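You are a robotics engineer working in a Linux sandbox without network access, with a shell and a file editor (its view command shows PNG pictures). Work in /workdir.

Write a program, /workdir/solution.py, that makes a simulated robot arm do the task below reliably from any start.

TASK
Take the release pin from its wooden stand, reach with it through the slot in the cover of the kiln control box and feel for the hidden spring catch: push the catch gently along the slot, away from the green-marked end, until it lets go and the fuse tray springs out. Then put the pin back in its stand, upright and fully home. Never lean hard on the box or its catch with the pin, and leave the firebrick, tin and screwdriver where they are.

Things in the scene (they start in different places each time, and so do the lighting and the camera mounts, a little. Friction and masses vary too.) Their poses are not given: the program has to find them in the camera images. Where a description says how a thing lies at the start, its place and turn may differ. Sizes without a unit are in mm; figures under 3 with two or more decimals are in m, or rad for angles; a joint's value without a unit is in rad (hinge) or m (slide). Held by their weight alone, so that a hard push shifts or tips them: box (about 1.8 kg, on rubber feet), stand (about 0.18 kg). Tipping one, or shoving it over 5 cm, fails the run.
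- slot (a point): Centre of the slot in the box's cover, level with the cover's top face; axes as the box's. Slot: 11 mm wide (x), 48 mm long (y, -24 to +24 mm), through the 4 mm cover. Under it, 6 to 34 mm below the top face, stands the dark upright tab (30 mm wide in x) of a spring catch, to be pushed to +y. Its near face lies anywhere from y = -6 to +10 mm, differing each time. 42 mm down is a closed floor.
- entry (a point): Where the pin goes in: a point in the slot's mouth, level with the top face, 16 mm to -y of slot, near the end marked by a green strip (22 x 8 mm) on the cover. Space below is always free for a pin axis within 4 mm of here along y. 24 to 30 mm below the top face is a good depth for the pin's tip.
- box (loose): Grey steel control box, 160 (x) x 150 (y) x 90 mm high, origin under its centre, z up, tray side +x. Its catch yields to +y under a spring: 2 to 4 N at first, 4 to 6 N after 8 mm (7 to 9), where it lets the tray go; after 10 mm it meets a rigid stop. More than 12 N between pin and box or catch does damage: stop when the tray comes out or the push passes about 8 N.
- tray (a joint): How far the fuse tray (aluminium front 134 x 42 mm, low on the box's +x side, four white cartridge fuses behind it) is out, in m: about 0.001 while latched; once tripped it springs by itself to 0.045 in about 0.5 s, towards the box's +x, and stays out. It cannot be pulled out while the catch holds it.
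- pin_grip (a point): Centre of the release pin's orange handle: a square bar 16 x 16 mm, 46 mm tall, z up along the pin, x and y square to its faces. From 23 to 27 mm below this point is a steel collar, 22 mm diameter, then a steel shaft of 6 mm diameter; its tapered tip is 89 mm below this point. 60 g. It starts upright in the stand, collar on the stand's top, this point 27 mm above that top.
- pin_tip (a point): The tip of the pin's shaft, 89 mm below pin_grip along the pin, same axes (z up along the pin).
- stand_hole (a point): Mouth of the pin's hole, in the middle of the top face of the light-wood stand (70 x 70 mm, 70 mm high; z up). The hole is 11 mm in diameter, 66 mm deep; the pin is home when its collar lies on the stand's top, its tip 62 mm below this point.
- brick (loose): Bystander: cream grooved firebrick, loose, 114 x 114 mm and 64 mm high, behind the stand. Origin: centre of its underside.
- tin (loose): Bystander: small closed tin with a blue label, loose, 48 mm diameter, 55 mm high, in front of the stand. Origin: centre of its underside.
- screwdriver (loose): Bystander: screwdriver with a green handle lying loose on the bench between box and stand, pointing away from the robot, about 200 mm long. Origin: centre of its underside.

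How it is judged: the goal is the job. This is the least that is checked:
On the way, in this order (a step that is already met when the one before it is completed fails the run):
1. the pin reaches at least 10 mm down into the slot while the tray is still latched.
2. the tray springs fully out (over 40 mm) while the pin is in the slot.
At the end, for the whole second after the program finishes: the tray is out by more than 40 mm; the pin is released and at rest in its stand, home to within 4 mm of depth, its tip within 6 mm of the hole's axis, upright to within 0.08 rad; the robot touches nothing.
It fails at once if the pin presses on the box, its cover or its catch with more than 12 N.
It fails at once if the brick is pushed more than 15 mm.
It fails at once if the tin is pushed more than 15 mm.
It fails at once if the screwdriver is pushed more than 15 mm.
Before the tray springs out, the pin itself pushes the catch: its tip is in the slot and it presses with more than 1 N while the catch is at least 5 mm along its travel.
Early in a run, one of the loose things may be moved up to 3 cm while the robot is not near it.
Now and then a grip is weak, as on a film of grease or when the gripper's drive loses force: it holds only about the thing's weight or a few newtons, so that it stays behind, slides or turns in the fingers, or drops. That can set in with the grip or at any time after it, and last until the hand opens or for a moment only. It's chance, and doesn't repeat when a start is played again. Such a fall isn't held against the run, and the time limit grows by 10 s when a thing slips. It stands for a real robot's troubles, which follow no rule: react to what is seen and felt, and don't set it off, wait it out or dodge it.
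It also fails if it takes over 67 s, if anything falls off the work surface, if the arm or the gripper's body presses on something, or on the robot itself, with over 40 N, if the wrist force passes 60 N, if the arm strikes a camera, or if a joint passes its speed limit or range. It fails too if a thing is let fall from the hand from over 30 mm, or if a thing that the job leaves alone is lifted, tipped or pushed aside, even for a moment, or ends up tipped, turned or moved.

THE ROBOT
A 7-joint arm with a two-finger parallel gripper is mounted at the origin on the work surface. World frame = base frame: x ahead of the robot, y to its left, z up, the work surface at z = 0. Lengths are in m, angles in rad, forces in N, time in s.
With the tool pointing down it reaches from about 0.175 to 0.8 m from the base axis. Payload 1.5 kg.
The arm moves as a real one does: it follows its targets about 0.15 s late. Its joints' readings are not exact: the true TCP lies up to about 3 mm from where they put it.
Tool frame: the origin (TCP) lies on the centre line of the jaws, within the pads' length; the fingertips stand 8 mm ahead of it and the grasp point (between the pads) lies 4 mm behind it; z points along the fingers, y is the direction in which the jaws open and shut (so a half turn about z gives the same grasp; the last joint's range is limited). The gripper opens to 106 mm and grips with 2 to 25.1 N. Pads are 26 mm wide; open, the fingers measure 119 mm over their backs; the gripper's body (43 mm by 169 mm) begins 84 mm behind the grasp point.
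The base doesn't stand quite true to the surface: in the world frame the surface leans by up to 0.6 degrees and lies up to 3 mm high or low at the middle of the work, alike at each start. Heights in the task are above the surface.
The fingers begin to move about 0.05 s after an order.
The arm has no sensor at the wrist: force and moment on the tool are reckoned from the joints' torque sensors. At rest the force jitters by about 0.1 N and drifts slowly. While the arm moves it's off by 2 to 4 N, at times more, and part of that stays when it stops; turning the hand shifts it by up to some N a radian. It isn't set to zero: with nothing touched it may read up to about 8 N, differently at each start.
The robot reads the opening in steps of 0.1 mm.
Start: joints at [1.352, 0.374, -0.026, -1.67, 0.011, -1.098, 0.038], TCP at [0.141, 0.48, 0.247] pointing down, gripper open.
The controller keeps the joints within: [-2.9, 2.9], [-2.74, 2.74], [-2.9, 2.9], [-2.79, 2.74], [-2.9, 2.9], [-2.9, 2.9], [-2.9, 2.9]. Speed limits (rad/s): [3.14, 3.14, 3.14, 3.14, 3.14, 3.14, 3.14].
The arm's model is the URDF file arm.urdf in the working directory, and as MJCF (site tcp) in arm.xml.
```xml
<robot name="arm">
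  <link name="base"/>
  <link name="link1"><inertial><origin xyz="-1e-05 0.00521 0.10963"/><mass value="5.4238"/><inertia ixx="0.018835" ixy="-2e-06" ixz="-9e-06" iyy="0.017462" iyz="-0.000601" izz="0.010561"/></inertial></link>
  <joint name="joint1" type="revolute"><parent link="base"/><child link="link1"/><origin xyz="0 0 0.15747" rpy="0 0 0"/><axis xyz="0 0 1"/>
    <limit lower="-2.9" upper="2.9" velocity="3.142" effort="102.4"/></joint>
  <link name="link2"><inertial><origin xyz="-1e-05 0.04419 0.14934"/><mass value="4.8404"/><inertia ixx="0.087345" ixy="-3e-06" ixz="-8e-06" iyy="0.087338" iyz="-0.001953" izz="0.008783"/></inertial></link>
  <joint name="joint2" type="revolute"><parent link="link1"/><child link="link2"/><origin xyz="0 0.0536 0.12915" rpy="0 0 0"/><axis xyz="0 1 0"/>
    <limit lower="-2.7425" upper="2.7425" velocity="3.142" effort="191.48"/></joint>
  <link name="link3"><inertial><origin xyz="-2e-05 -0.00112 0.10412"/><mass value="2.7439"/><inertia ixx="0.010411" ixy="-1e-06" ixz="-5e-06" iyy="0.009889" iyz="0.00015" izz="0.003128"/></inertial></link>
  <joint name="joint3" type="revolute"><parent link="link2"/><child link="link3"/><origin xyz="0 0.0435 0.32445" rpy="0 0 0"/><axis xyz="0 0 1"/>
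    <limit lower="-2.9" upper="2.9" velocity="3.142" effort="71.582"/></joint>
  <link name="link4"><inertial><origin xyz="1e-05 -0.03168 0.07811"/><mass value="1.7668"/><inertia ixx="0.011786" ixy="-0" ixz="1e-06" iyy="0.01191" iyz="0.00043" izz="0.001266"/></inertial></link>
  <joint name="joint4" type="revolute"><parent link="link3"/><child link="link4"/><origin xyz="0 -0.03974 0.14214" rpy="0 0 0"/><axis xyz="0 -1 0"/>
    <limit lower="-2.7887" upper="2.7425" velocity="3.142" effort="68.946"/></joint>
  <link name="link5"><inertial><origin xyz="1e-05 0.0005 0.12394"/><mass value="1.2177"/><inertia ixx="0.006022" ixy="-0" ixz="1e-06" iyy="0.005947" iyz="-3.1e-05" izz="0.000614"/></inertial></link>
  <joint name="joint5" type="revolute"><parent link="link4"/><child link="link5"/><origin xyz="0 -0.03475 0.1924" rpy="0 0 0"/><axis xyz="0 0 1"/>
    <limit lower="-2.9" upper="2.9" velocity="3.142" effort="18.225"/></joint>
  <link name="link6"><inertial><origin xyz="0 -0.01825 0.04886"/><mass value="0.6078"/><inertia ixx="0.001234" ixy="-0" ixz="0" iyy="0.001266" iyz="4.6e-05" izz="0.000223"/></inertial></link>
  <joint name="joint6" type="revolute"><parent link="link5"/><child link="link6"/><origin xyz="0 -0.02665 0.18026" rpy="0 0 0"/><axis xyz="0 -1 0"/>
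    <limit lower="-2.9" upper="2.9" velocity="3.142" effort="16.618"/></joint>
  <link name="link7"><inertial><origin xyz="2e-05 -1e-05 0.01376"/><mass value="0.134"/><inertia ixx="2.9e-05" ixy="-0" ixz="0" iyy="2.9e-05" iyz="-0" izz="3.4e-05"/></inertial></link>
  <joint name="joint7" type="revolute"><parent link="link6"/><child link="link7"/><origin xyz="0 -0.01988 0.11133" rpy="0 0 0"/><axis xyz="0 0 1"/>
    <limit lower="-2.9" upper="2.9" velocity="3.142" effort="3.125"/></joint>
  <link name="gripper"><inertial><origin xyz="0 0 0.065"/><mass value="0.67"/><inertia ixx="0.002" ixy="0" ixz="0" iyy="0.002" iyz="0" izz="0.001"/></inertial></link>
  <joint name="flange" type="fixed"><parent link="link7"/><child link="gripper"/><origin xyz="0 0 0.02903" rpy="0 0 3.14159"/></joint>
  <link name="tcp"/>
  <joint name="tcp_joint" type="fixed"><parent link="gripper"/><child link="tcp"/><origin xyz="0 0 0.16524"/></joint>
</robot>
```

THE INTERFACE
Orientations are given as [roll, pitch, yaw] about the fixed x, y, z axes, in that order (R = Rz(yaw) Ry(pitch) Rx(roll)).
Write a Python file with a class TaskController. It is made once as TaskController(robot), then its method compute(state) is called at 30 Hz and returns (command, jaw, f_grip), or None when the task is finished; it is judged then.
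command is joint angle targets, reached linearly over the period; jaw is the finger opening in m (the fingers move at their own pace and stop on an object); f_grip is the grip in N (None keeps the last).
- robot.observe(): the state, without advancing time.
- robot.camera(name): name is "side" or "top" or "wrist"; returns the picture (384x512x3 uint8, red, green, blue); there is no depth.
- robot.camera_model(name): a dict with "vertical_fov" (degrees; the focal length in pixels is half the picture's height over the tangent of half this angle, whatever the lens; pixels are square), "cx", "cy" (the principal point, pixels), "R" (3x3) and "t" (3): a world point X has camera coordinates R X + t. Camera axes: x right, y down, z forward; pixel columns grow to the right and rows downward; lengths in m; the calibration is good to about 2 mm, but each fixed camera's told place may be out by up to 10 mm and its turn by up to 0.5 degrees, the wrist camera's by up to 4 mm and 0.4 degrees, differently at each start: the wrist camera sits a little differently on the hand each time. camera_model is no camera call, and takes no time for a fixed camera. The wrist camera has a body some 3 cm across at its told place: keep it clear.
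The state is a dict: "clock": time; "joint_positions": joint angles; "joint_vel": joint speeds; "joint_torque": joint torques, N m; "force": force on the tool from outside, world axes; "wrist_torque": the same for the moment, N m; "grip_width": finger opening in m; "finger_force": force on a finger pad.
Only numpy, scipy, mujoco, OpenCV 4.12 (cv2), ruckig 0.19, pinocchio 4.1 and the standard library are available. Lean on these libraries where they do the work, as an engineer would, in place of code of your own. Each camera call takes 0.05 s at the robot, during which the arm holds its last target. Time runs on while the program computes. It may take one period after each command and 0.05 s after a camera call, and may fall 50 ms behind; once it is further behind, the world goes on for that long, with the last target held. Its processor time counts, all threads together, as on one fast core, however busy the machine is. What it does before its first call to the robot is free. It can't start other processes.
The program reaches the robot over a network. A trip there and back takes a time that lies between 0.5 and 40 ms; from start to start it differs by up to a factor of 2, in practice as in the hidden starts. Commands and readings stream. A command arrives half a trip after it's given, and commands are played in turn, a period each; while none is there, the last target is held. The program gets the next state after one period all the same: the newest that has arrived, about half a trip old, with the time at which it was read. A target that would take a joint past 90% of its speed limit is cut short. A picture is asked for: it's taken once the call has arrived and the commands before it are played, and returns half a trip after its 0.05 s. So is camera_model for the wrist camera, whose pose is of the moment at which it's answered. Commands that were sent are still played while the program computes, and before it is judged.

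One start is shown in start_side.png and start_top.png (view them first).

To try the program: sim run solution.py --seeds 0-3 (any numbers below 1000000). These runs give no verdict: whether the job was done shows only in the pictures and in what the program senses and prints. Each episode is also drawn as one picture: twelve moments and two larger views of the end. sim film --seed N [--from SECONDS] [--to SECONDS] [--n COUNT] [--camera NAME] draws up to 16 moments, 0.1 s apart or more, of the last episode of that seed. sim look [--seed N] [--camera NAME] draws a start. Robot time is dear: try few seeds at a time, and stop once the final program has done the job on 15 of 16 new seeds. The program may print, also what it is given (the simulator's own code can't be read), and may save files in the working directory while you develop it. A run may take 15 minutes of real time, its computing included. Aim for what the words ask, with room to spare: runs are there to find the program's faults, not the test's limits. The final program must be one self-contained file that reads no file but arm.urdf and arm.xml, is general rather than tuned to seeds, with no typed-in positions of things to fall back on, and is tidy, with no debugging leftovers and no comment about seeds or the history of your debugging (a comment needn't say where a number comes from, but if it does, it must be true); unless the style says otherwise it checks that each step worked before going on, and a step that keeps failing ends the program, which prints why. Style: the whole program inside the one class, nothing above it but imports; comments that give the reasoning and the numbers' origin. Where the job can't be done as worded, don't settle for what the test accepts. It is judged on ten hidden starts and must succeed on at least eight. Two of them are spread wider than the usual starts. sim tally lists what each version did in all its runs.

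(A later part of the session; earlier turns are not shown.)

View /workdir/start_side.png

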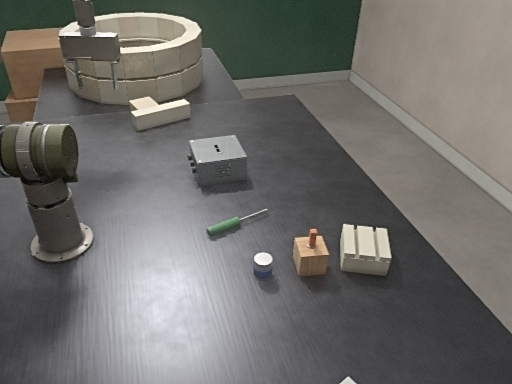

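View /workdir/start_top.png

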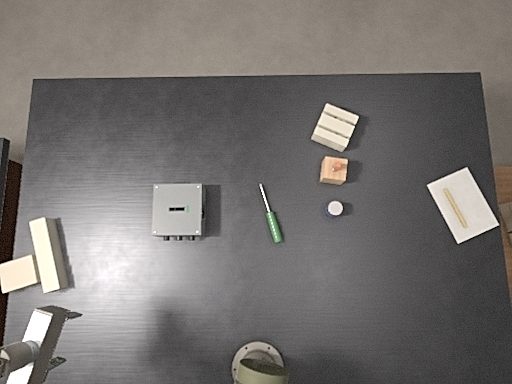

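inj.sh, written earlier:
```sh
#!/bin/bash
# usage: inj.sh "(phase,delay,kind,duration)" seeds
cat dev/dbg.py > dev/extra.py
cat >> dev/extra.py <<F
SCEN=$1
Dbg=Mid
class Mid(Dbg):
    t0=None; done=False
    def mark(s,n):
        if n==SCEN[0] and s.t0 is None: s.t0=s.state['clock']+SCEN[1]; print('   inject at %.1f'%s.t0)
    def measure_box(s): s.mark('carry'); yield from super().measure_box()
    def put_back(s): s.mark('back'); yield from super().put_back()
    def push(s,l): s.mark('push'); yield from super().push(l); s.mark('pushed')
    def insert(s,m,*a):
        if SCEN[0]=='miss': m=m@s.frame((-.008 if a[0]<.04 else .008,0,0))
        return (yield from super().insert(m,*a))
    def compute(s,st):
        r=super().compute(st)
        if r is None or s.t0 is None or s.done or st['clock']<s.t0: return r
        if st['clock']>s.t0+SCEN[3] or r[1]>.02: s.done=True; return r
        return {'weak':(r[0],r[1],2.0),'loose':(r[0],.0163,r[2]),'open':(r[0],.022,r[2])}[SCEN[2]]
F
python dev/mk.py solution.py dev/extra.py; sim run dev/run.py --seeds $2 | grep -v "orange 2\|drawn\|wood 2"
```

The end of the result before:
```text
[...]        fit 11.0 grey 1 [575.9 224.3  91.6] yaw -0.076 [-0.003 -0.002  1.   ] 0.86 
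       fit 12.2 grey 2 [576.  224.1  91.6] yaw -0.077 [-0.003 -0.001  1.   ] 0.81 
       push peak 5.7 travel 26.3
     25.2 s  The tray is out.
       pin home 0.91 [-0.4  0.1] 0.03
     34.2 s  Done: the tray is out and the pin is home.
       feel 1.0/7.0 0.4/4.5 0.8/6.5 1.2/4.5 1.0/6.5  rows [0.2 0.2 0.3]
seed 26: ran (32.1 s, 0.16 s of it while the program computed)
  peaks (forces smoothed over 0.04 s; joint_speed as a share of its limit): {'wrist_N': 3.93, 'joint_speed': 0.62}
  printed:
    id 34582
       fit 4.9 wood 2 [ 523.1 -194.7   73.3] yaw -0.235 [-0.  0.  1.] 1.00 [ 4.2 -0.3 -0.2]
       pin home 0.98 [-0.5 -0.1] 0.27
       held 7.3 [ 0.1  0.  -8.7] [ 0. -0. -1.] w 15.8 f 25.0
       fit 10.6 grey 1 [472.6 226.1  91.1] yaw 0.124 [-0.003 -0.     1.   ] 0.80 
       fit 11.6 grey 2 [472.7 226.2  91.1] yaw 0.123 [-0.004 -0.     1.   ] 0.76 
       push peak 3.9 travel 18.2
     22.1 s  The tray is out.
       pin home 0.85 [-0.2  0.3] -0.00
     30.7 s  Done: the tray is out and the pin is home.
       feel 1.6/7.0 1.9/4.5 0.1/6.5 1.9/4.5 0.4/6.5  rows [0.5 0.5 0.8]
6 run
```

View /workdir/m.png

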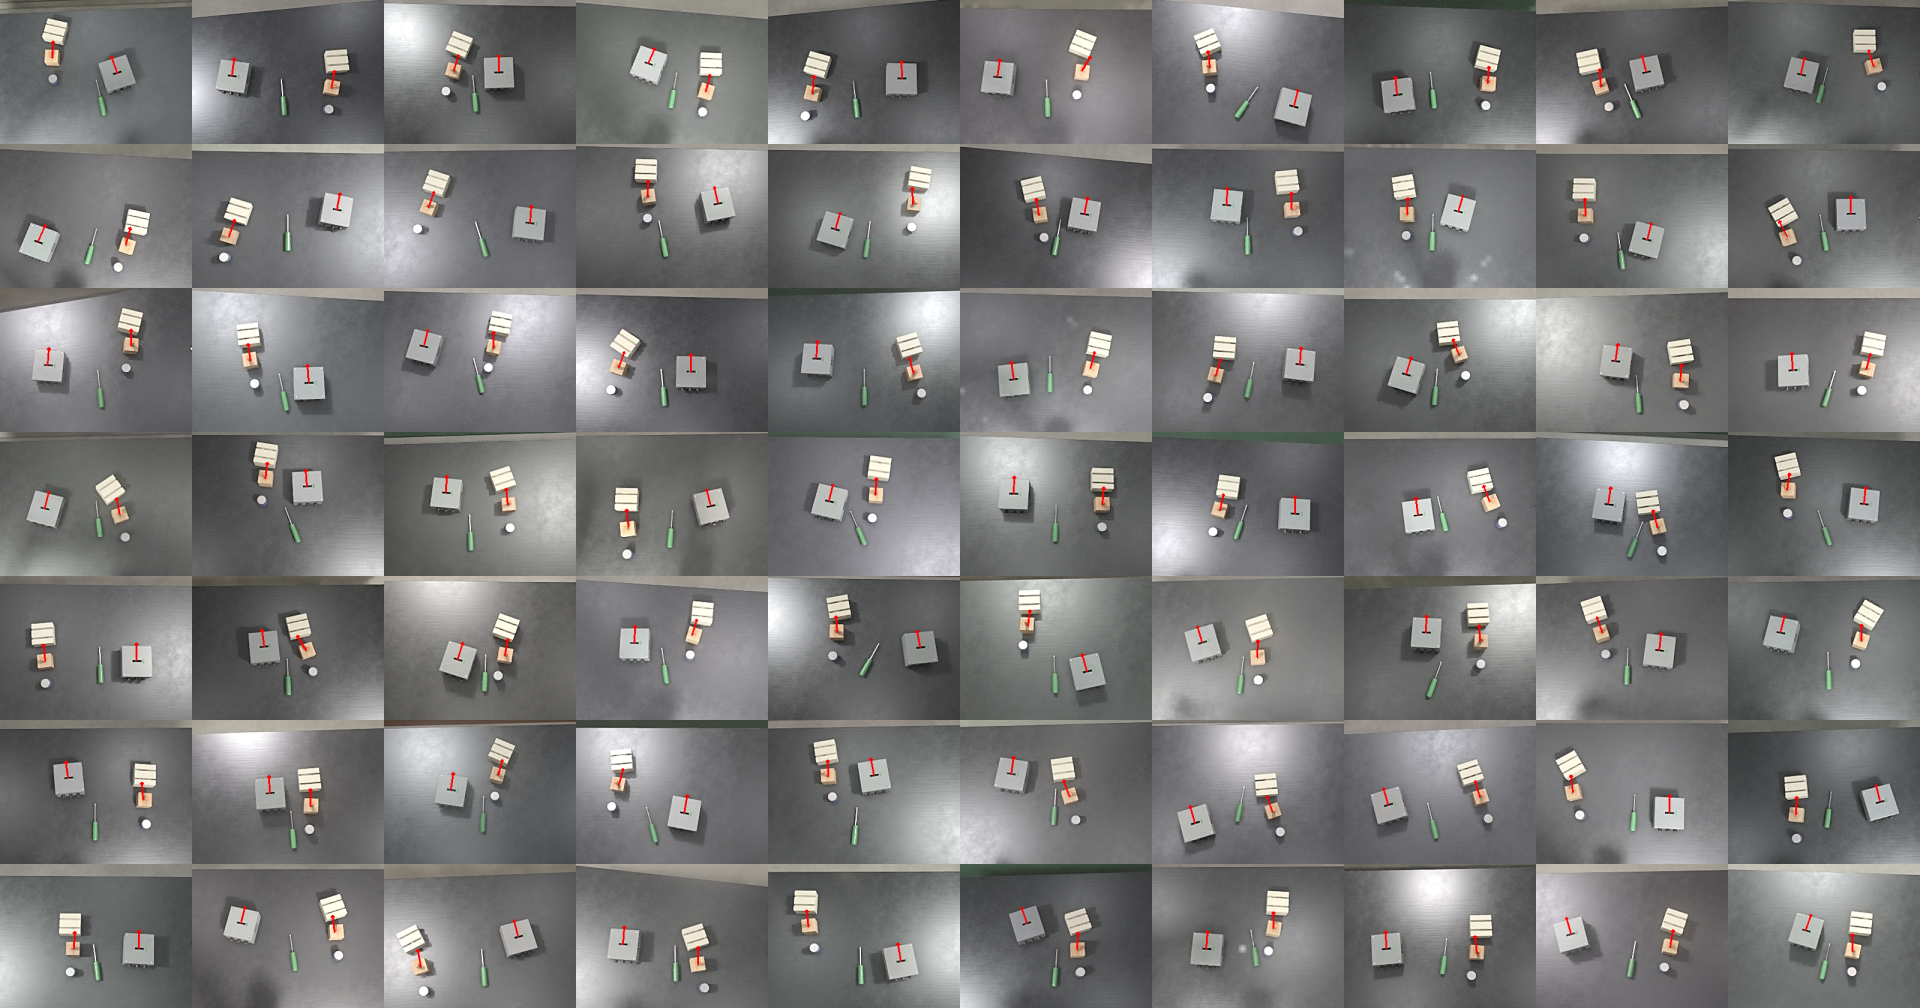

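```bash
cd /workdir; cat > dev/e7.py <<'E'
import sys; sys.path.insert(0,'dev'); from ed import *
load()
rep('''        wood = (image[..., 0] - image[..., 1] > 0.025 * total) & (self.channel(image, "wood") > 0.08 * total)
        best, pose = 0.5, None
''','''        # Wood is redder than the cream brick, unless its red is overexposed.
        reddish = (image[..., 0] - image[..., 1] > 0.025 * total) | (image[..., 0] > 245)
        wood = reddish & (self.channel(image, "wood") > 0.07 * total)
        best, pose = 0.4, None
''')
meth('tray_is_out','''
    def tray_is_out(self, view):
        """Whether the four white fuses show as far out as they do when the tray is fully out.

        Measured in wrist pictures: they lie 27 mm apart, look 16 mm thick and are white up to
        105 mm from the slot, so the stripe at 99 to 102 mm shows the tray's last 5 mm or so.
        It is read in blue, in which their brass caps are dark.
        """
        stripe = self.tray_view(view)[:, 11:15, 2].mean(1)
        fuse = abs(np.arange(-54, 55) % 27 - 13.5) < 8
        return stripe[fuse].mean() > stripe[~fuse].mean() + 10 and np.corrcoef(stripe, fuse)[0, 1] > 0.6
''')
save()
E
python dev/e7.py; python dev/sv.py
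cat > dev/t.py <<'E'
import pickle,sys,numpy as np,cv2,glob
sys.path.insert(0,'.'); from solution import TaskController as C
np.set_printoptions(precision=2,suppress=True,linewidth=200)
for f in glob.glob('dev/log_*.pkl'):
    log,shots,keep,cams=pickle.load(open(f,'rb'))
    if 'box' not in keep: continue
    class R:
        observe=lambda:log[0][0]; camera_model=lambda n:cams['top']
    c=C(R); c.__dict__.update(keep); o=[];prev=None
    for s in shots[1:]:
        T=c.fk(s['st']['joint_positions']); p=c.apply(np.linalg.inv(c.box),T[:3,3])
        if abs(p[0])>.01 or abs(p[1])>.025 or p[2]>.07: continue
        v=dict(image=np.float32(s['img']),tool=T,K=c.K); im=c.tray_view(v); st=im[:,11:15,2].mean(1); fuse=abs(np.arange(-54,55)%27-13.5)<8
        g=im.mean(2); o.append((st[fuse].mean()-st[~fuse].mean(),np.corrcoef(st,fuse)[0,1],0 if prev is None else abs(g-prev).mean(0).max())); prev=g
    if len(o)>6: o=np.array(o); print(f[8:13],'in',o[2:-5].max(0),'trigger',o[-5:,2],'out',o[-1,:2])
# kinematics over a wide spread
rng=np.random.default_rng(1); import collections; res=collections.Counter()
def drive(g):
    P=[c.q.copy()]
    for _ in g: P.append(c.q.copy())
    return np.array(P)
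lo=9;vm=0;bad=[]
for i in range(400):
    s=rng.choice([-1,1]); c.box=c.upright((rng.uniform(.3,.7),s*rng.uniform(.03,.38),.09),rng.uniform(-.9,.9)); c.stand=c.upright((rng.uniform(.33,.72),-s*rng.uniform(.12,.36),.07),rng.uniform(-.78,.78))
    c.q=log[0][0]['joint_positions'].copy(); c.held=None
    try:
        st='cal'; b=c.bearing(c.stand); P=[drive(c.swing(c.posture(c.over(c.stand,b+1.4,c.SAFE)))),drive(c.swing(c.posture(c.over(c.stand,b,.155))))]
        st='pick'; pin=c.stand@c.upright((0,0,.027),rng.uniform(-.4,.4)); g,sh,q=c.plan_pick(pin); P.append(drive(c.move(sh))); drive(c.move(g)); c.held=c.frame((0,0,-.009),(np.pi,0,0)); drive(c.rise(.215))
        st='box'; P.append(drive(c.swing(c.posture(c.tip_at(c.entry()@c.frame((-.045,0,0)),.045))))); drive(c.move(c.tip_at(c.entry(),.01))); drive(c.move(c.tip_at(c.entry()@c.frame((0,.034,0)),-.027))); drive(c.rise(.215))
        st='ret'; q,yaw=c.plan_return(); P.append(drive(c.swing(q))); m=c.upright(c.stand[:3,3],yaw); drive(c.move(c.tip_at(m,.02))); drive(c.move(c.tip_at(m,-.06)))
        lo=min(lo,*[c.fk(x)[2,3] for x in np.vstack(P[3:])[::4]]); vm=max(vm,*[abs(np.diff(x,axis=0)).max()*30 for x in P]); res['ok']+=1
    except c.Fault as e: res[st,str(e)]+=1; bad.append((st,round(np.hypot(*c.stand[:2,3]),3),round(np.hypot(*c.box[:2,3]),3)))
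print(res,lo,vm,bad)
E
python dev/t.py
```

```text
[[0.88684011 0.72699392]
 [0.90196221 0.74846628]
 [0.93432844 0.84535262]]
56673 in [-0.57 -0.04  2.81] trigger [  2.86   6.02 125.13 149.48  13.32] out [92.86  0.88]
54551 in [0.22 0.01 6.68] trigger [  2.2  134.23 109.69  16.34   8.32] out [103.88   0.85]
32004 in [-0.64 -0.06  3.8 ] trigger [  2.24   2.65 109.05 141.7   19.9 ] out [84.6   0.87]
52652 in [-2.02 -0.11  2.41] trigger [  2.3    2.21  95.14 149.36  26.22] out [78.92  0.87]
32690 in [0.17 0.   1.63] trigger [  1.47 109.98 126.15  29.87  12.81] out [78.26  0.74]
32551 in [-0.06 -0.01  2.25] trigger [  2.53 125.58 118.06  22.73   2.65] out [84.78  0.91]
65833 in [0.35 0.01 2.99] trigger [  4.11 109.24 113.79  16.36  11.77] out [109.63   0.89]
45819 in [-0.32 -0.02  1.91] trigger [  1.9    2.12 119.69 119.34  18.54] out [137.77   0.91]
42353 in [0.79 0.03 3.21] trigger [  2.5    3.02 130.05 117.07  33.68] out [108.91   0.9 ]
41124 in [ 0.03  0.01 13.07] trigger [  2.02  74.94 131.54  24.69   3.44] out [78.04  0.9 ]
45730 in [0.2  0.01 2.52] trigger [  3.19 130.15 125.61  18.78   3.63] out [154.95   0.9 ]
23517 in [-1.18 -0.08  2.27] trigger [  3.7  125.58 150.76  19.87   8.42] out [121.15   0.84]
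50575 in [-0.42 -0.02 13.04] trigger [  2.54 124.46 117.51  23.63   5.17] out [142.54   0.83]
34193 in [-1.3  -0.06  2.8 ] trigger [  2.91 121.61 162.58  10.78   4.16] out [126.02   0.88]
34582 in [-0.6  -0.07  2.04] trigger [  1.99  91.73 129.21  40.18  19.26] out [103.83   0.89]
47732 in [-0.08 -0.01  4.13] trigger [  2.06 119.27 149.96  24.95  97.57] out [73.81  0.87]
64908 in [-0.03 -0.    2.55] trigger [  2.14   2.23 106.55 101.11  13.61] out [111.41   0.89]
43187 in [0.59 0.02 2.72] trigger [  4.9   91.42 133.63  19.92   2.42] out [98.38  0.95]
53490 in [124.51   0.88 117.02] trigger [16.69 10.2  35.85 35.15 19.61] out [129.26   0.92]
39529 in [-0.3  -0.02  2.02] trigger [  1.45  78.77 115.34  29.04   5.58] out [93.35  0.82]
45480 in [0.61 0.03 2.8 ] trigger [  1.84 109.16 173.92  14.64   4.97] out [141.89   0.93]
Counter({'ok': 399, ('pick', 'the pin lies where the hand cannot get at it'): 1}) 0.21225577519384528 2.0615480996479842 [('pick', np.float64(0.802), np.float64(0.636))]
```

```bash
cd /workdir; dev/inj.sh "('carry',1.2,'open',.5)" 27 | grep -v "rows \|fit.*grey"; dev/inj.sh "('pushed',1.6,'open',.5)" 28| grep -v "fit.*grey"; dev/inj.sh "('back',1.0,'open',.5)" 29| grep -v "fit.*grey"
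```

```bash
cd /workdir; awk 'length>120{print FILENAME": "FNR": "length}' solution.py; sed -n '1,95p' solution.py; sed -n '/the pin in the hand/,$p' solution.py
```

```text
seed 27: ran (65.44 s, 0.32 s of it while the program computed)
  peaks (forces smoothed over 0.04 s; joint_speed as a share of its limit): {'wrist_N': 7.67, 'joint_speed': 0.63}
  printed:
    id 37005
       fit 2.4 wood 1 [471.1 172.3  69. ] yaw -0.208 [-0. -0.  1.] 1.00 
       pin home 0.85 [-0.7  0.1] 0.20
       held 6.8 [ 0.6  0.  -8.4] [ 0.001 -0.    -1.   ] w 15.8 f 25.0
       inject at 9.2
     10.2 s  The pin is not where it should be: looking for it.
       fit 14.9 orange 3 [ 236.  -260.9    8.1] yaw -1.807 [-0.959 -0.268  0.096] 0.87 
       fit 14.9 wood 3 [ 235.8 -261.1    8.2] yaw -3.061 [-0.962 -0.265  0.068] 0.93 
       held 18.4 [ 2.5 -0.   5. ] [ 0.937 -0.    -0.35 ] w 15.8 f 25.0
       fit 21.7 wood 1 [466.8 174.   67.4] yaw -0.211 [-0.006 -0.005  1.   ] 0.84 
     24.3 s  The tip has missed the opening.
     25.6 s  The tip has missed the opening.
       fit 31.0 wood 1 [468.2 173.   69.4] yaw -0.205 [-0.004  0.001  1.   ] 0.81 
       pin home 0.92 [-2.   1.5] 0.02
       fit 35.9 wood 1 [466.4 172.7  68.3] yaw -0.208 [-0.001  0.001  1.   ] 0.99 
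       fit 35.9 orange 1 [464.9 173.5  95.3] yaw -0.192 [-0.001  0.001  1.   ] 1.00 
       fit 35.9 orange 1 [464.8 173.4  95.3] yaw -0.158 [-0.001  0.001  1.   ] 0.91 
       fit 35.9 orange 1 [464.9 173.5  95.3] yaw -0.193 [-0.001  0.001  1.   ] 1.00 
       pin home 1.00 [-1.5  0.8] 0.02
       held 37.8 [-0.4 -0.  -8.9] [ 0.004 -0.    -1.   ] w 15.8 f 25.0
       push peak 5.0 travel 25.7
     55.2 s  The tray is out.
       fit 58.0 wood 1 [464.2 173.3  69.2] yaw -0.207 [0. 0. 1.] 1.00 
       fit 64.1 wood 1 [464.1 172.6  67.9] yaw -0.210 [-0.002 -0.     1.   ] 1.00 
       pin home 0.96 [-0.6  1. ] 0.00
     64.1 s  Done: the tray is out and the pin is home.
1 run
seed 28: ran (48.71 s, 0.23 s of it while the program computed)
  peaks (forces smoothed over 0.04 s; joint_speed as a share of its limit): {'wrist_N': 3.96, 'joint_speed': 0.65}
  printed:
    id 62574
       fit 2.8 wood 1 [ 622.1 -100.5   72.6] yaw 0.317 [-0.  0.  1.] 1.00 
       pin home 0.70 [-0.8 -0.2] 0.25
       held 7.3 [-0.4  0.  -8.8] [ 0.001 -0.    -1.   ] w 15.9 f 25.0
       push peak 4.8 travel 27.6
       inject at 24.8
     24.3 s  The tray is out.
       rows 25.1 [-15.7 -29.8]
       held 25.1 [-0.4  0.  18.3] [-0.023 -0.    -1.   ] w 21.6 f 0.0
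     25.1 s  The pin has moved in the fingers.
     26.9 s  The pin is not where it should be: looking for it.
       fit 32.2 orange 3 [503.8 199.4 115.1] yaw 2.116 [0.61  0.602 0.515] 0.58 
       fit 32.3 wood 3 [504.3 199.6 112.1] yaw 2.259 [0.598 0.551 0.583] 0.82 
       rows 37.3 [-2.4 -5. ]
       held 37.3 [ 3.7  0.  -1.6] [-0.171 -0.    -0.985] w 16.7 f 25.0
       fit 41.6 wood 1 [ 620.4 -101.1   71.9] yaw 0.317 [-0.004 -0.001  1.   ] 0.95 
       fit 47.3 wood 1 [ 620.8 -101.9   71.6] yaw 0.316 [-0.001 -0.001  1.   ] 0.95 
       pin home 0.87 [-0.9  0.1] -0.12
     47.3 s  Done: the tray is out and the pin is home.
       feel 0.5/7.0 1.5/4.5 0.4/6.5 2.1/7.0 0.8/4.5 0.9/6.5  rows [ 0.3  5.  29.8]
1 run
seed 29: ran (50.53 s, 0.33 s of it while the program computed)
  peaks (forces smoothed over 0.04 s; joint_speed as a share of its limit): {'wrist_N': 7.8, 'joint_speed': 0.63}
  printed:
    id 49844
       fit 3.0 wood 1 [ 457.  -248.9   74.2] yaw -0.079 [-0.  0.  1.] 1.00 
       pin home 0.94 [-0.5  0.1] 0.31
       held 7.4 [-0.4  0.  -8.8] [ 0.001 -0.    -1.   ] w 15.8 f 25.0
       push peak 3.5 travel 32.1
     26.0 s  The tray is out.
       inject at 27.6
     28.6 s  The pin is not where it should be: looking for it.
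       fit 33.1 orange 3 [ 233.2 -320.    14.2] yaw 2.594 [-0.996 -0.009  0.089] 0.76 
       fit 33.1 wood 3 [ 233.1 -320.2   12.6] yaw 2.587 [-0.998 -0.017  0.061] 0.99 
       rows 36.6 [-3.7 -2.1]
       held 36.6 [3.7 0.  6.1] [ 0.942 -0.    -0.334] w 15.6 f 25.0
       fit 39.4 wood 1 [ 456.  -246.3   73.6] yaw -0.075 [-0.001 -0.     1.   ] 1.00 
       rows 40.9 [ 0.  -2.8]
     42.4 s  The tip has missed the opening.
       rows 42.7 [ 0.1 -2.9]
     44.1 s  The tip has missed the opening.
       rows 44.4 [ 0.  -2.9]
       rows 47.7 [-0.2 -2.8]
       fit 49.1 wood 1 [ 457.2 -247.6   71. ] yaw -0.077 [-0.002  0.003  1.   ] 0.62 
       pin home 0.99 [-1.2  1.6] -0.97
     49.1 s  Done: the tray is out and the pin is home.
       feel 1.1/7.0 0.6/4.5 1.4/6.5 1.6/7.0 7.7/4.5 7.7/4.5 1.3/4.5 0.2/6.5  rows [2.9 2.9 3.7]
1 run
```

```text
solution.py: 699: 127
import itertools

import cv2
import mujoco
import numpy as np
from scipy.optimize import least_squares


class TaskController:
    """Trips the kiln box's catch with the release pin and puts the pin back.

    The top camera finds box and stand roughly. Everything fine is measured with the wrist
    camera from close by, so that the joints' errors cancel between seeing and acting. The
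    job is written as generators: each `yield` sends one command. Poses are 4x4 matrices; the
    box's frame is `slot`, the stand's is `stand_hole`, the pin's is `pin_grip`.
    """

    class Fault(Exception):
        """A step keeps failing: the program ends."""

    class Lost(Exception):
        """The pin is not in the hand where it should be: it has to be found again."""

    DT = 1 / 30
    TRIES = 4
    DOWN = np.array([0, 0, -1.0])

    # Sizes from the task.
    BOX_HEIGHT, STAND_HEIGHT = 0.09, 0.07
    TIP, COLLAR = 0.089, 0.027      # below pin_grip: the tip, and the collar's underside
    ENTRY, FLOOR = -0.016, 0.042    # the entry's y; the floor's depth under the slot
    DEPTH = 0.027                   # the middle of the advised 24 to 30 mm
    STROKE = 0.034                  # entry to the farthest stop: 16 + 10 - 3 + 10 mm, and 1 spare

    GRIP = 25.0                     # full force: the catch levers at the jaws from some 70 mm
    BITE = 0.009                    # TCP below pin_grip, leaving the fingertips 6 mm over the collar
    CARRY = 0.135                   # tip height: clears the box even if the pin slides 40 mm
    SAFE = 0.21                     # TCP height at which an empty hand clears everything
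    REST = (0, 0.4, 0, -1.65, 0, -1.1, 0)   # elbow up, tool down, much like the start
    JOINT_RANGE = (2.8, 2.0, 2.8, 2.65, 2.8, 2.3, 2.85)  # inside the limits, and not folded up

    def __init__(self, robot):
        cv2.setNumThreads(1)
        self.robot = robot
        self.model = mujoco.MjModel.from_xml_path("arm.xml")
        self.data = mujoco.MjData(self.model)

        # Shapes to fit: convex point sets, each with the colour channel that shows its outline.
        # The green strip's place and the handle's apparent size (its edges are rounded and
        # shaded) were measured in wrist pictures.
        self.box_shape = [(self.cuboid((0, 0, 0), (0.16, 0.15, 0)), "grey"),
                          (self.cuboid((0, -0.033, 0), (0.022, 0.008, 0)), "green")]
        self.stand_shape = [(self.cuboid((0, 0, -0.035), (0.07, 0.07, 0.07)), "wood")]
        self.handle = self.cuboid((0, 0, -0.0006), (0.0153, 0.0153, 0.044))
        self.pin_shape = [(self.handle, "orange")]

        # Points on the hand in the tool frame, for clearance checks: the fingers as opened for
        # a fallen pin, then the gripper's body, the camera and the wrist.
        self.finger_points = self.cuboid((0, 0, -0.04), (0.026, 0.05, 0.096), 4)
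        self.body_points = np.vstack([self.cuboid((0, 0, -0.126), (0.043, 0.169, 0.076), 5),
                                      self.cuboid((0.066, 0, -0.145), (0.04, 0.04, 0.04)),
                                      self.cuboid((0, 0, -0.25), (0.09, 0.09, 0.17), 3)])

        self.box = self.stand = None
        self.held = None            # the pin's pose in the tool frame, while it is held
        self.held_width = 0.0       # the finger opening just after the grasp
        self.row_bias = np.zeros(2)  # seen minus modelled rows of the held handle's ends
        self.last_seen = None       # where the hand last had the pin
        self.tripped = False

        self.state = robot.observe()
        self.forces = [self.state["force"]]
        self.q = np.array(self.state["joint_positions"])
        self.jaw = 0.08
        camera, self.K = self.told_camera("wrist")
        self.mount = self.told_mount = np.linalg.inv(self.tool()) @ camera
        self.job = self.run()

    def compute(self, state):
        self.state = state
        self.forces = self.forces[-4:] + [state["force"]]
        if self.held is not None and self.has_pin():
            self.last_seen = self.tool()
        try:
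            next(self.job)
        except StopIteration:
            return None
        except self.Fault as fault:
            self.say(f"Stopped: {fault}.")
            return None
        return self.q.copy(), self.jaw, self.GRIP

    def say(self, text):
        print(f"{self.state['clock']:5.1f} s  {text}")

    # ------------------------------------------------------------------ the pin in the hand

    def has_pin(self):
        return self.state["grip_width"] > 0.012

    def held_straight(self):
        return self.held[2, 2] < -0.98

    def grip_is_firm(self):
        """False when the drive has lost force or the pin is prising the jaws apart."""
        return self.state["finger_force"] > 0.7 * self.GRIP and self.state["grip_width"] < self.held_width + 0.001

    def expected_rows(self, held):
        # Caught across its corners, the handle is as much deeper as the jaws are wider.
        deeper = max(1, min(self.held_width, self.state["grip_width"]) / 0.016)
        corners = self.apply(held, self.handle * (deeper, 1, 1))
        rows = self.project({"camera": self.mount, "K": self.K}, corners)[:, 1]
        return np.array([rows.min(), rows.max()])

    def seen_rows(self, view):
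        """The picture rows of the handle's two ends, seen down the gap between the fingers."""
        if not self.has_pin():
            raise self.Lost
        column = round(self.project({"camera": self.mount, "K": self.K}, self.held[:3, 3])[0])
        strip = view["image"][:, column - 7:column + 8].mean(1)
        red, inward = strip[:, 0] - strip[:, 1], np.array([1, -1])
        ends = np.int_(np.round(self.expected_rows(self.held) + self.row_bias))
        inside, outside = (red.take(ends + k * inward, mode="clip") for k in (4, -4))
        if not np.all(inside > 1.3 * outside + 10):
            # Not where they were: take the longest orange run, bridging highlights on its edges.
            mask = cv2.morphologyEx(np.uint8(self.orange_mask(strip)), cv2.MORPH_CLOSE, np.ones((9, 1)))
            runs = np.flatnonzero(np.diff(np.r_[0, mask.ravel(), 0])).reshape(-1, 2)
            if not len(runs) or np.diff(runs).max() < 20:
                raise self.Lost
            ends = runs[np.diff(runs).argmax()] + 2 * inward  # the mask takes in the edge's blur
        rows = []
        for end, sign in zip(ends, inward):
            near = end + np.arange(-6, 7)
            slope = sign * np.gradient(red).take(near, mode="clip")
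            weight = np.maximum(slope - 0.6 * slope.max(), 0) + 1e-9
            rows.append(weight @ near / weight.sum())
        return np.array(rows)

    def update_held(self, rows, spread):
        """Flat pads leave the pin three ways to move: across, along itself and about the jaw axis.

        Two rows fix two of them; `spread` says which are likely to have changed.
        """
        def moved(x):
            across, along, pitch = x * spread
            return self.held @ self.frame((across, 0, along), (0, pitch, 0))

        def cost(x):  # the rows are good to about 0.5 pixels
            return np.r_[(self.expected_rows(moved(x)) + self.row_bias - rows) / 0.5, x]

        self.held = moved(least_squares(cost, np.zeros(3)).x)

    def slipped(self, view):
        """Checks the hold, and follows the pin if it has moved in the fingers."""
        rows = self.seen_rows(view)
        # Light and background alone shift a row by up to 1.5 pixels, or 4 if the pin is askew
        # and its collar mirrors the handle.
        moved = abs(rows - self.row_bias - self.expected_rows(self.held)).max() > (2.2 if self.held_straight() else 4.5)
        if moved:
            self.update_held(rows, (0.0005, 0.02, 0.06))
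            self.say("The pin has moved in the fingers.")
        return moved or not self.grip_is_firm()

    def grasp(self, pin, spread):
        """Closes on the pin at this pose, known to within `spread`, and notes how it sits."""
        yield from self.set_jaw(0.0)
        view = self.picture()
        self.held_width = self.state["grip_width"]
        # The jaws centre the pin and square it to themselves; the rest stays as it was.
        held = np.linalg.inv(view["tool"]) @ pin
        pitch = np.arctan2(held[0, 2], -held[2, 2])
        self.held = self.frame(held[:3, 3] * (1, 0, 1), (np.pi, 0, 0)) @ self.frame(turn=(0, pitch, 0))
        rows = self.seen_rows(view)
        self.update_held(rows, spread)
        self.row_bias = rows - self.expected_rows(self.held)

    def release(self, opening):
        self.held = None
        yield from self.set_jaw(opening)

    # ------------------------------------------------------------------ the job

    def run(self):
        yield from self.survey()
        pin = yield from self.calibrate()
        for _ in range(self.TRIES + 1):
            try:
                from_stand = self.is_home(pin)
                yield from self.pick(pin)
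                # A pin picked up after a fall sits askew in the hand: it goes to the stand first.
                if from_stand:
                    yield from self.trip_catch()
                pin = yield from self.put_back()
            except self.Lost:
                self.say("The pin is not where it should be: looking for it.")
                pin = yield from self.find_pin()
            if self.tripped and self.is_home(pin):
                self.say("Done: the tray is out and the pin is home.")
                return
        raise self.Fault("the pin will not go home" if self.tripped else "the catch could not be tripped")

    def survey(self):
        """Finds box and stand in the top picture, anywhere in front of the arm and in its reach."""
        camera, K = self.told_camera("top")
        for _ in range(self.TRIES):
            view = {"image": np.float32(self.robot.camera("top")), "camera": camera, "K": K}
            self.box = self.spot_box(view, (0.5, 0), (0.36, 0.6), 0.003)
            self.stand = self.spot_stand(view, (0.5, 0), (0.36, 0.6), 0.004)
            if self.box is not None and self.stand is not None:
                return
            yield from self.wait(0.3)
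        raise self.Fault("the top camera does not show the " + ("box" if self.box is None else "stand"))

    def calibrate(self):
        """Measures the stand, the pin and the wrist camera's mount; returns the pin's pose.

        The mount may be 4 mm out and the slot leaves the pin 2.5 mm. Between two views the
        hand turns 80 degrees about its axis, which turns the mount's error but not the stand.
        """
        for _ in range(self.TRIES):
            yaw = self.bearing(self.stand)
            yield from self.rise(self.SAFE)
            yield from self.swing(self.posture(self.over(self.stand, yaw + 1.4, self.SAFE)))
            first = yield from self.look()
            stand = self.spot_stand(first, self.stand[:2, 3], (0.13, 0.13), 0.002)
            if stand is None:
                continue
            self.stand, _ = self.fit_on_bench([first], self.stand_shape, stand)
            yield from self.swing(self.posture(self.over(self.stand, yaw, 0.155)))
            views = [first, (yield from self.look())]
            self.stand, share = self.fit_on_bench(views, self.stand_shape, self.stand,
                                                  reaches=(16, 8, 4, 2), calibrate=True)
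            pin, pin_share = self.fit_pin_at_home(views)
            if share > 0.7 and pin_share > 0.4:
                self.last_seen = pin
                return pin
        raise self.Fault("the wrist camera does not show the pin in its stand")

    def fit_pin_at_home(self, views):
        """The pin's pose if it is home, which leaves it only its turn and the hole's play."""
        fits = [self.fit(views, self.pin_shape, self.stand @ self.upright((0, 0, self.COLLAR), turn),
                         (0.003, 0.003, 0.0001, 0.001, 0.001, 0.5), (6, 3, 2)) for turn in (0, 0.52, -0.52)]
        pin, share = max(fits, key=lambda fit: fit[1])
        return pin, share * (np.linalg.norm(pin[:2, 3] - self.stand[:2, 3]) < 0.005)

    def is_home(self, pin):
        """Only the hole holds the pin upright with its collar at the height of the stand's top."""
        return pin[2, 2] > 0.99 and abs(pin[2, 3] - self.stand[2, 3] - self.COLLAR) < 0.004

    def find_pin(self):
        """Finds the pin's pose wherever it has ended up, standing, leaning or lying."""
        yield from self.release(0.08)
        yield from self.rise(self.SAFE)
        between = self.frame((self.box[:3, 3] + self.stand[:3, 3]) / 2)
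        for place, height in ((self.last_seen, 0.28), (self.box, 0.38), (self.stand, 0.38), (between, 0.45)):
            yield from self.swing(self.posture(self.over(place, self.bearing(place), height, back=0.02)))
            view = yield from self.look()
            self.update_box(view)  # the hand may have to work close beside it
            pixels = self.spot_handle(view)
            if pixels is None:
                continue
            origin, direction = self.ray(view, pixels.mean(0))
            target = self.frame(origin + direction * (0.05 - origin[2]) / direction[2])
            views = []
            for side, back in ((0.07, 0.03), (-0.07, 0.06)):  # a stereo pair 14 cm apart
                q = self.posture(self.over(target, self.bearing(target), 0.19, back, side))
                if q is not None:
                    yield from self.swing(q)
                    views.append((yield from self.look()))
            pin = self.locate_pin([view] + views)
            if pin is not None:
                self.last_seen = pin
                return self.upright(pin[:3, 3], self.yaw(pin)) if self.is_home(pin) else pin
        raise self.Fault("the pin cannot be found")

    def locate_pin(self, views):
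        """The pin's pose from two or more pictures of its handle, or None."""
        sights = [(view, pixels) for view in views if (pixels := self.spot_handle(view)) is not None]
        if len(sights) < 2:
            return None
        views = [view for view, _ in sights]
        rays = [self.ray(view, pixels.mean(0)) for view, pixels in sights]
        across = [np.eye(3) - np.outer(direction, direction) for _, direction in rays]
        centre = np.linalg.lstsq(np.vstack(across), np.concatenate([A @ ray[0] for A, ray in zip(across, rays)]))[0]

        # Try attitudes on a grid, comparing the handle's extent in 8 picture directions.
        angles = np.radians(np.arange(0, 180, 22.5))
        directions = np.array([np.cos(angles), np.sin(angles)])
        poses = np.array([self.upright(centre, heading) @ self.frame(turn=(0, lean, 0)) @ self.frame(turn=(0, 0, roll))
                          for heading, lean, roll in itertools.product(
                              np.radians(range(0, 360, 12)), np.radians(range(0, 91, 15)), np.radians((0, 30, 60)))])
        corners = self.handle @ poses[:, :3, :3].transpose(0, 2, 1) + centre
< truncated lines 294-313 >
... above that."""
        lean = np.arccos(np.clip(pin[2, 2], -1, 1))
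        flip = self.frame(turn=(np.pi, 0, 0))
        if lean < 0.35:  # from the top, on the pair of faces that turns the hand least
            grasps = [pin @ self.upright((0, 0, -self.BITE), k * np.pi / 2) @ flip for k in range(4)]
            grasps.sort(key=lambda T: -np.cos(self.yaw(T) - self.bearing(pin)))
        else:
            # With level jaws, the hand leaning back over the handle's end, so that it need not
            # lie flat to stand the pin up. The angles between hand and pin, and the camera's
            # side, avoid an end-on view of the handle, in which its turn cannot be read.
            heading = np.arctan2(pin[1, 2], pin[0, 2])
            dip = 0.007 + 0.018 * max(pin[2, 2], 0)  # how far the pads may reach below the handle's middle
            grasps = []
            for angle, side in ((0, -1), (0.2, -1), (0.4, -1), (1.0, 1), (1.2, 1), (0.8, 1), (1.4, 1), (1.6, 1)):
                tilt = lean - angle
                corner = 0.008 * np.cos(tilt) + 0.013 * abs(np.sin(tilt))
                if -0.2 < tilt < 0.95:
                    base = self.upright(pin[:3, 3] + (0, 0, corner - dip), heading + np.pi * (side < 0))
                    grasps.append(base @ self.frame(turn=(0, side * tilt, 0)) @ flip)
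        for grasp in grasps:
            short = grasp @ self.frame((0, 0, -0.055))
            above = self.raised(short, max(0, self.SAFE - short[2, 3]))
            if self.is_clear(grasp) and self.is_clear(short):
                q = self.posture(above, short, grasp, self.raised(grasp, self.SAFE + 0.005 - grasp[2, 3]))
                if q is not None:
                    return grasp, short, q
        raise self.Fault("the pin lies where the hand cannot get at it")

    def pick(self, pin):
        """Takes the pin and lifts it to carrying height."""
        grasp, short, q = self.plan_pick(pin)
        in_stand = self.is_home(pin)
        self.jaw = 0.05 if in_stand else 0.032
        from_afar = not in_stand or np.abs(q - self.q).max() > 0.9 or self.tool()[2, 2] > -0.95
        if from_afar:
            yield from self.rise(self.SAFE)
            yield from self.swing(q)
        yield from self.move(short)
        if from_afar and in_stand:  # it was measured in another posture, with other joint errors
            view = yield from self.look()
            self.stand, _ = self.fit_on_bench([view], self.stand_shape, self.stand)
            seen, share = self.fit_pin_at_home([view])
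            if share > 0.5:
                grasp, pin = self.frame(seen[:3, 3] - pin[:3, 3]) @ grasp, seen
        yield from self.move(grasp @ self.frame((0, 0, -0.015)))
        yield from self.wait(0.2)
        yield from self.feel(grasp[:3, 2], 0.015, 0.03, 7)
        for _ in range(2 * self.TRIES):
            if (yield from self.try_in_stand(pin, grasp) if in_stand else self.try_fallen(pin)):
                break
            self.say("The grip does not hold: taking the pin again.")
            yield from self.release(0.03)
            if in_stand:
                yield from self.move(grasp)
                yield from self.settle()
        else:
            raise self.Fault("the gripper does not hold the pin")
        yield from self.rise(self.CARRY + self.TIP - self.BITE)

    def try_in_stand(self, pin, grasp):
        """Tries a grip on the first 20 mm, where a pin that stays behind is still in its hole."""
        yield from self.grasp(pin, (0.0005, 0.0005, 0.003))
        if not self.grip_is_firm():
            return False
        yield from self.move(self.raised(grasp, 0.02))
        yield from self.wait(0.2)
        if not self.slipped(self.picture()):
            return True
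        yield from self.move(self.raised(grasp, max(0, self.held[2, 3] + self.BITE)), 0.05)
        return False

    def try_fallen(self, pin):
        yield from self.grasp(pin, (0.002, 0.001, 0.03))
        yield from self.wait(0.1)
        if not self.grip_is_firm():
            return False
        yield from self.draw_from_slot(pin)
        return True

    def draw_from_slot(self, pin):
        """Frees a pin that has toppled with its tip in the box; does nothing for any other.

        Such a pin is wedged between the slot's two edges, where a straight pull could lever
        hard on the cover: so it is righted about the slot as it is drawn.
        """
        tip = self.apply(np.linalg.inv(self.box), self.apply(pin, (0, 0, -self.TIP)))
        if tip[2] > -0.005 or np.abs(tip[:2]).max() > 0.07:
            return
        pin = self.tool() @ self.held
        axis = pin[:3, 2]
        pivot = self.frame(pin[:3, 3] - axis * (pin[2, 3] - self.box[2, 3] + 0.002) / axis[2])
        righting = np.cross(axis, (0, 0, 1))
        for share, drawn in ((0.1, 0.005), (0.2, 0.012), (0.4, 0.03), (0.4, 0.075)):
            turned = pivot @ self.frame(turn=share * righting) @ np.linalg.inv(pivot) @ pin
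            yield from self.move(turned @ self.frame((0, 0, drawn)) @ np.linalg.inv(self.held), 0.04)

    def insert(self, mouth, depth, creep, speed):
        """Puts the tip into a mouth from just above it; True if it went to this depth.

        It creeps through the 9 mm where a miss would show, since the arm presses on for 0.2 s
        after the force is felt. After a miss it tries beside: first along the camera's line of
        sight, where the tip's place is known least well.
        """
        for offset in ((0, 0), (4, 0), (-4, 0), (8, 0), (-8, 0), (0, 4), (0, -4)):
            aim = mouth @ self.frame((*np.multiply(offset, 0.001), 0))
            yield from self.move(self.tip_at(aim, 0.004), 0.05)
            yield from self.settle()
            if not (yield from self.feel(self.DOWN, 0.009, creep, 4.5)):
                return not (yield from self.feel(self.DOWN, depth - 0.005, speed, 6.5))
            self.say("The tip has missed the opening.")
            yield from self.move(self.tip_at(aim, 0.006))
            self.slipped(self.picture())
        return False

    def entry(self):
        return self.upright(self.apply(self.box, (0, self.ENTRY, 0)), self.yaw(self.box))

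    def update_box(self, view):
        """Takes the box's pose from a wrist picture, if slot and outline agree; True if they do."""
        rough = self.spot_box(view, self.box[:2, 3], (0.11, 0.11), 0.002)
        if rough is None:
            return False
        box, share = self.fit_on_bench([view], self.box_shape, rough)
        if share < 0.4 or np.linalg.norm(box[:2, 3] - rough[:2, 3]) > 0.006:
            return False
        self.box = box
        return True

    def measure_box(self):
        """Measures the box afresh, ending with the tip over the entry."""
        # From 45 mm back, the slot is seen clear of the pin even if the box has been moved.
        for back in (0.045, 0.075, 0.02, 0.1):
            yield from self.rise(self.CARRY + self.TIP - self.BITE)
            aside = self.tip_at(self.entry() @ self.frame((-back, 0, 0)), self.CARRY - self.BOX_HEIGHT)
            yield from self.swing(self.posture(aside))
            far = yield from self.look()
            self.slipped(far)
            if not self.update_box(far):
                continue
            yield from self.move(self.tip_at(self.entry(), 0.012))
            near = yield from self.look()
            self.slipped(near)
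            self.box, share = self.fit_on_bench([far, near], self.box_shape, self.box, reaches=(3, 2))
            if share > 0.45:
                return
        raise self.Fault("the wrist camera does not show the box's slot")

    def trip_catch(self):
        """Puts the pin into the slot, pushes until the tray is out and draws the pin again.

        The tool's y lies along the slot, so that the catch pushes against a pad and not along
        it, and the camera is on the tray's side.
        """
        yield from self.measure_box()
        if (yield from self.insert(self.entry(), self.DEPTH, 0.005, 0.015)):
            for limit in (7.5, 8.5):
                if not (yield from self.secure_grip()):
                    break
                start = self.fk(self.q)
                yield from self.push(limit)
                yield from self.move(start, 0.05)
                self.tripped = self.tray_is_out((yield from self.look()))
                self.say("The tray is out." if self.tripped else "The tray is still in.")
                if self.tripped:
                    yield from self.secure_grip()
                    break
        yield from self.rise(self.CARRY + self.TIP - self.BITE)

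    def secure_grip(self):
        """Checks the hold with the pin at the entry and renews it if need be; True if it is good.

        Let go in the slot, the pin topples within half a second. So it is first stood on the
        floor, and the jaws only blink.
        """
        for blink in (0.1, 0.17):
            if not self.slipped(self.picture()):
                return True
            self.say("Renewing the grip in the slot.")
            pin = self.raised(self.entry(), self.TIP - self.FLOOR)
            way = self.fk(self.q)[2, 3] - (pin[2, 3] - self.BITE + 0.001)
            # If the pin has slid to the floor and resists the hand there, the grip holds again.
            if not (yield from self.feel(self.DOWN, way, 0.007, 4.5)):
                self.jaw = 0.04
                yield from self.wait(blink)
            # Either way it is at the floor's height, but it may have leant across the slot.
            yield from self.grasp(pin, (0.005, 0.001, 0.06))
            yield from self.move(self.tip_at(self.entry(), -self.DEPTH), 0.04)
            yield from self.settle()
        return not self.slipped(self.picture())

    def push(self, limit):
        """Pushes along the slot until the tray moves or the force passes the limit.

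        The rigid stop may lie only 1 mm past the release. At 0.18 mm a step, with a picture
        every fourth, the pin makes 3 mm/s and halts within about 1.5 mm of the release.
        """
        along, stride = self.box[:3, 1], 0.00018
        free, before = [], None
        for i in range(round(self.STROKE / stride)):
            # The first 7 mm are always free: the force's zero is taken there, under way.
            if i * stride < 0.006:
                free.append(self.state["force"])
            zero = np.mean(free[-15:], axis=0)
            if (zero - np.mean(self.forces[-2:], axis=0)) @ along > limit:
                self.say("The push has reached its force limit.")
                return
            if not self.has_pin() or self.state["grip_width"] > self.held_width + 0.0015:
                self.say("The grip gives way to the catch.")
                return
            # The catch cannot let go in the first 14 mm.
            if i % 4 == 0 and i * stride > 0.012:
                view = self.picture()
                # The tray's front shows as a bar across the strip as soon as it is 5 mm out.
                now = self.channel(self.tray_view(view), "grey")
                if before is not None and abs(now - before).mean(0).max() > 15:
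                    yield from self.step(-0.001 * along)
                    yield from self.wait(0.5)
                    view = self.picture()
                    if not self.tray_is_out(view):
                        yield from self.step(0.001 * along)
                if self.tray_is_out(view):
                    return
                before = now
            yield from self.step(stride * along)

    def plan_return(self):
        """Joints for a look at the stand, and the pin's turn in it that needs the least motion."""
        options = []
        for k in range(0, 12, 3 if self.held_straight() else 1):
            mouth = self.upright(self.stand[:3, 3], self.yaw(self.stand) + k * np.pi / 6)
            above, home = self.tip_at(mouth, self.CARRY - self.STAND_HEIGHT), self.tip_at(mouth, self.COLLAR - self.TIP)
            away = home @ self.frame((0, 0, -0.06))
            if not self.is_clear(home):
                continue
            # Stand off so that the fingers do not hide the stand: back until the camera is over
            # it, or, if the tip points away from the camera, sideways and turned towards it.
            ahead = (np.linalg.inv(above) @ mouth)[0, 3]
            nod = self.frame(turn=(0, min(0, 0.6 - np.arccos(-self.held[2, 2])), 0))
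            for offset in ([self.frame((ahead - 0.05, 0, 0))] if ahead > -0.03 else
                           [nod @ self.frame((0, side, -0.04)) for side in (0.1, -0.1)]):
                q = self.posture(above @ offset, above, home, away, self.raised(away, 0.08))
                if q is not None:
                    options.append((np.abs(q - self.q).max(), q, self.yaw(mouth)))
                    break
        if not options:
            raise self.Fault("the stand cannot be reached with the pin held this way")
        return min(options, key=lambda option: option[0])[1:]

    def put_back(self):
        """Seats the pin in its stand and lets go; returns its pose there."""
        for _ in range(self.TRIES):
            yield from self.rise(self.CARRY + self.TIP - self.BITE)
            self.slipped(self.picture())
            q, yaw = self.plan_return()
            yield from self.swing(q)
            view = yield from self.look()
            self.slipped(view)
            rough = self.spot_stand(view, self.stand[:2, 3], (0.12, 0.12), 0.002) if self.held_straight() else None
            stand, share = self.fit_on_bench([view], self.stand_shape, self.stand if rough is None else
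                                             self.upright((*rough[:2, 3], self.stand[2, 3]), self.yaw(rough)),
                                             reaches=(24, 12, 6, 3, 2))
            if share < 0.5:
                continue
            self.stand, mouth = stand, self.upright(stand[:3, 3], yaw)
            if not self.held_straight():
                yield from self.move(self.tip_at(mouth, self.CARRY - self.STAND_HEIGHT))
            yield from self.move(self.tip_at(mouth, 0.02))
            self.slipped(self.picture())
            # It stops 1 mm short, so as not to press on the stand; the pin drops the rest.
            yield from self.insert(mouth, self.TIP - self.COLLAR - 0.001, 0.012, 0.035)
            self.slipped(self.picture())
            if (self.tool() @ self.held)[2, 3] - stand[2, 3] < self.COLLAR + 0.015:
                break
        else:
            raise self.Fault("the pin does not go into its stand")
        yield from self.release(0.05)
        views = [self.picture()]
        yield from self.move(self.fk(self.q) @ self.frame((0, 0, -0.06)))
        views.append((yield from self.look()))
        self.stand, _ = self.fit_on_bench(views[1:], self.stand_shape, self.stand, reaches=(4, 2))
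        pin, share = self.fit_pin_at_home(views)
        if share < 0.4:
            raise self.Lost
        return pin
```

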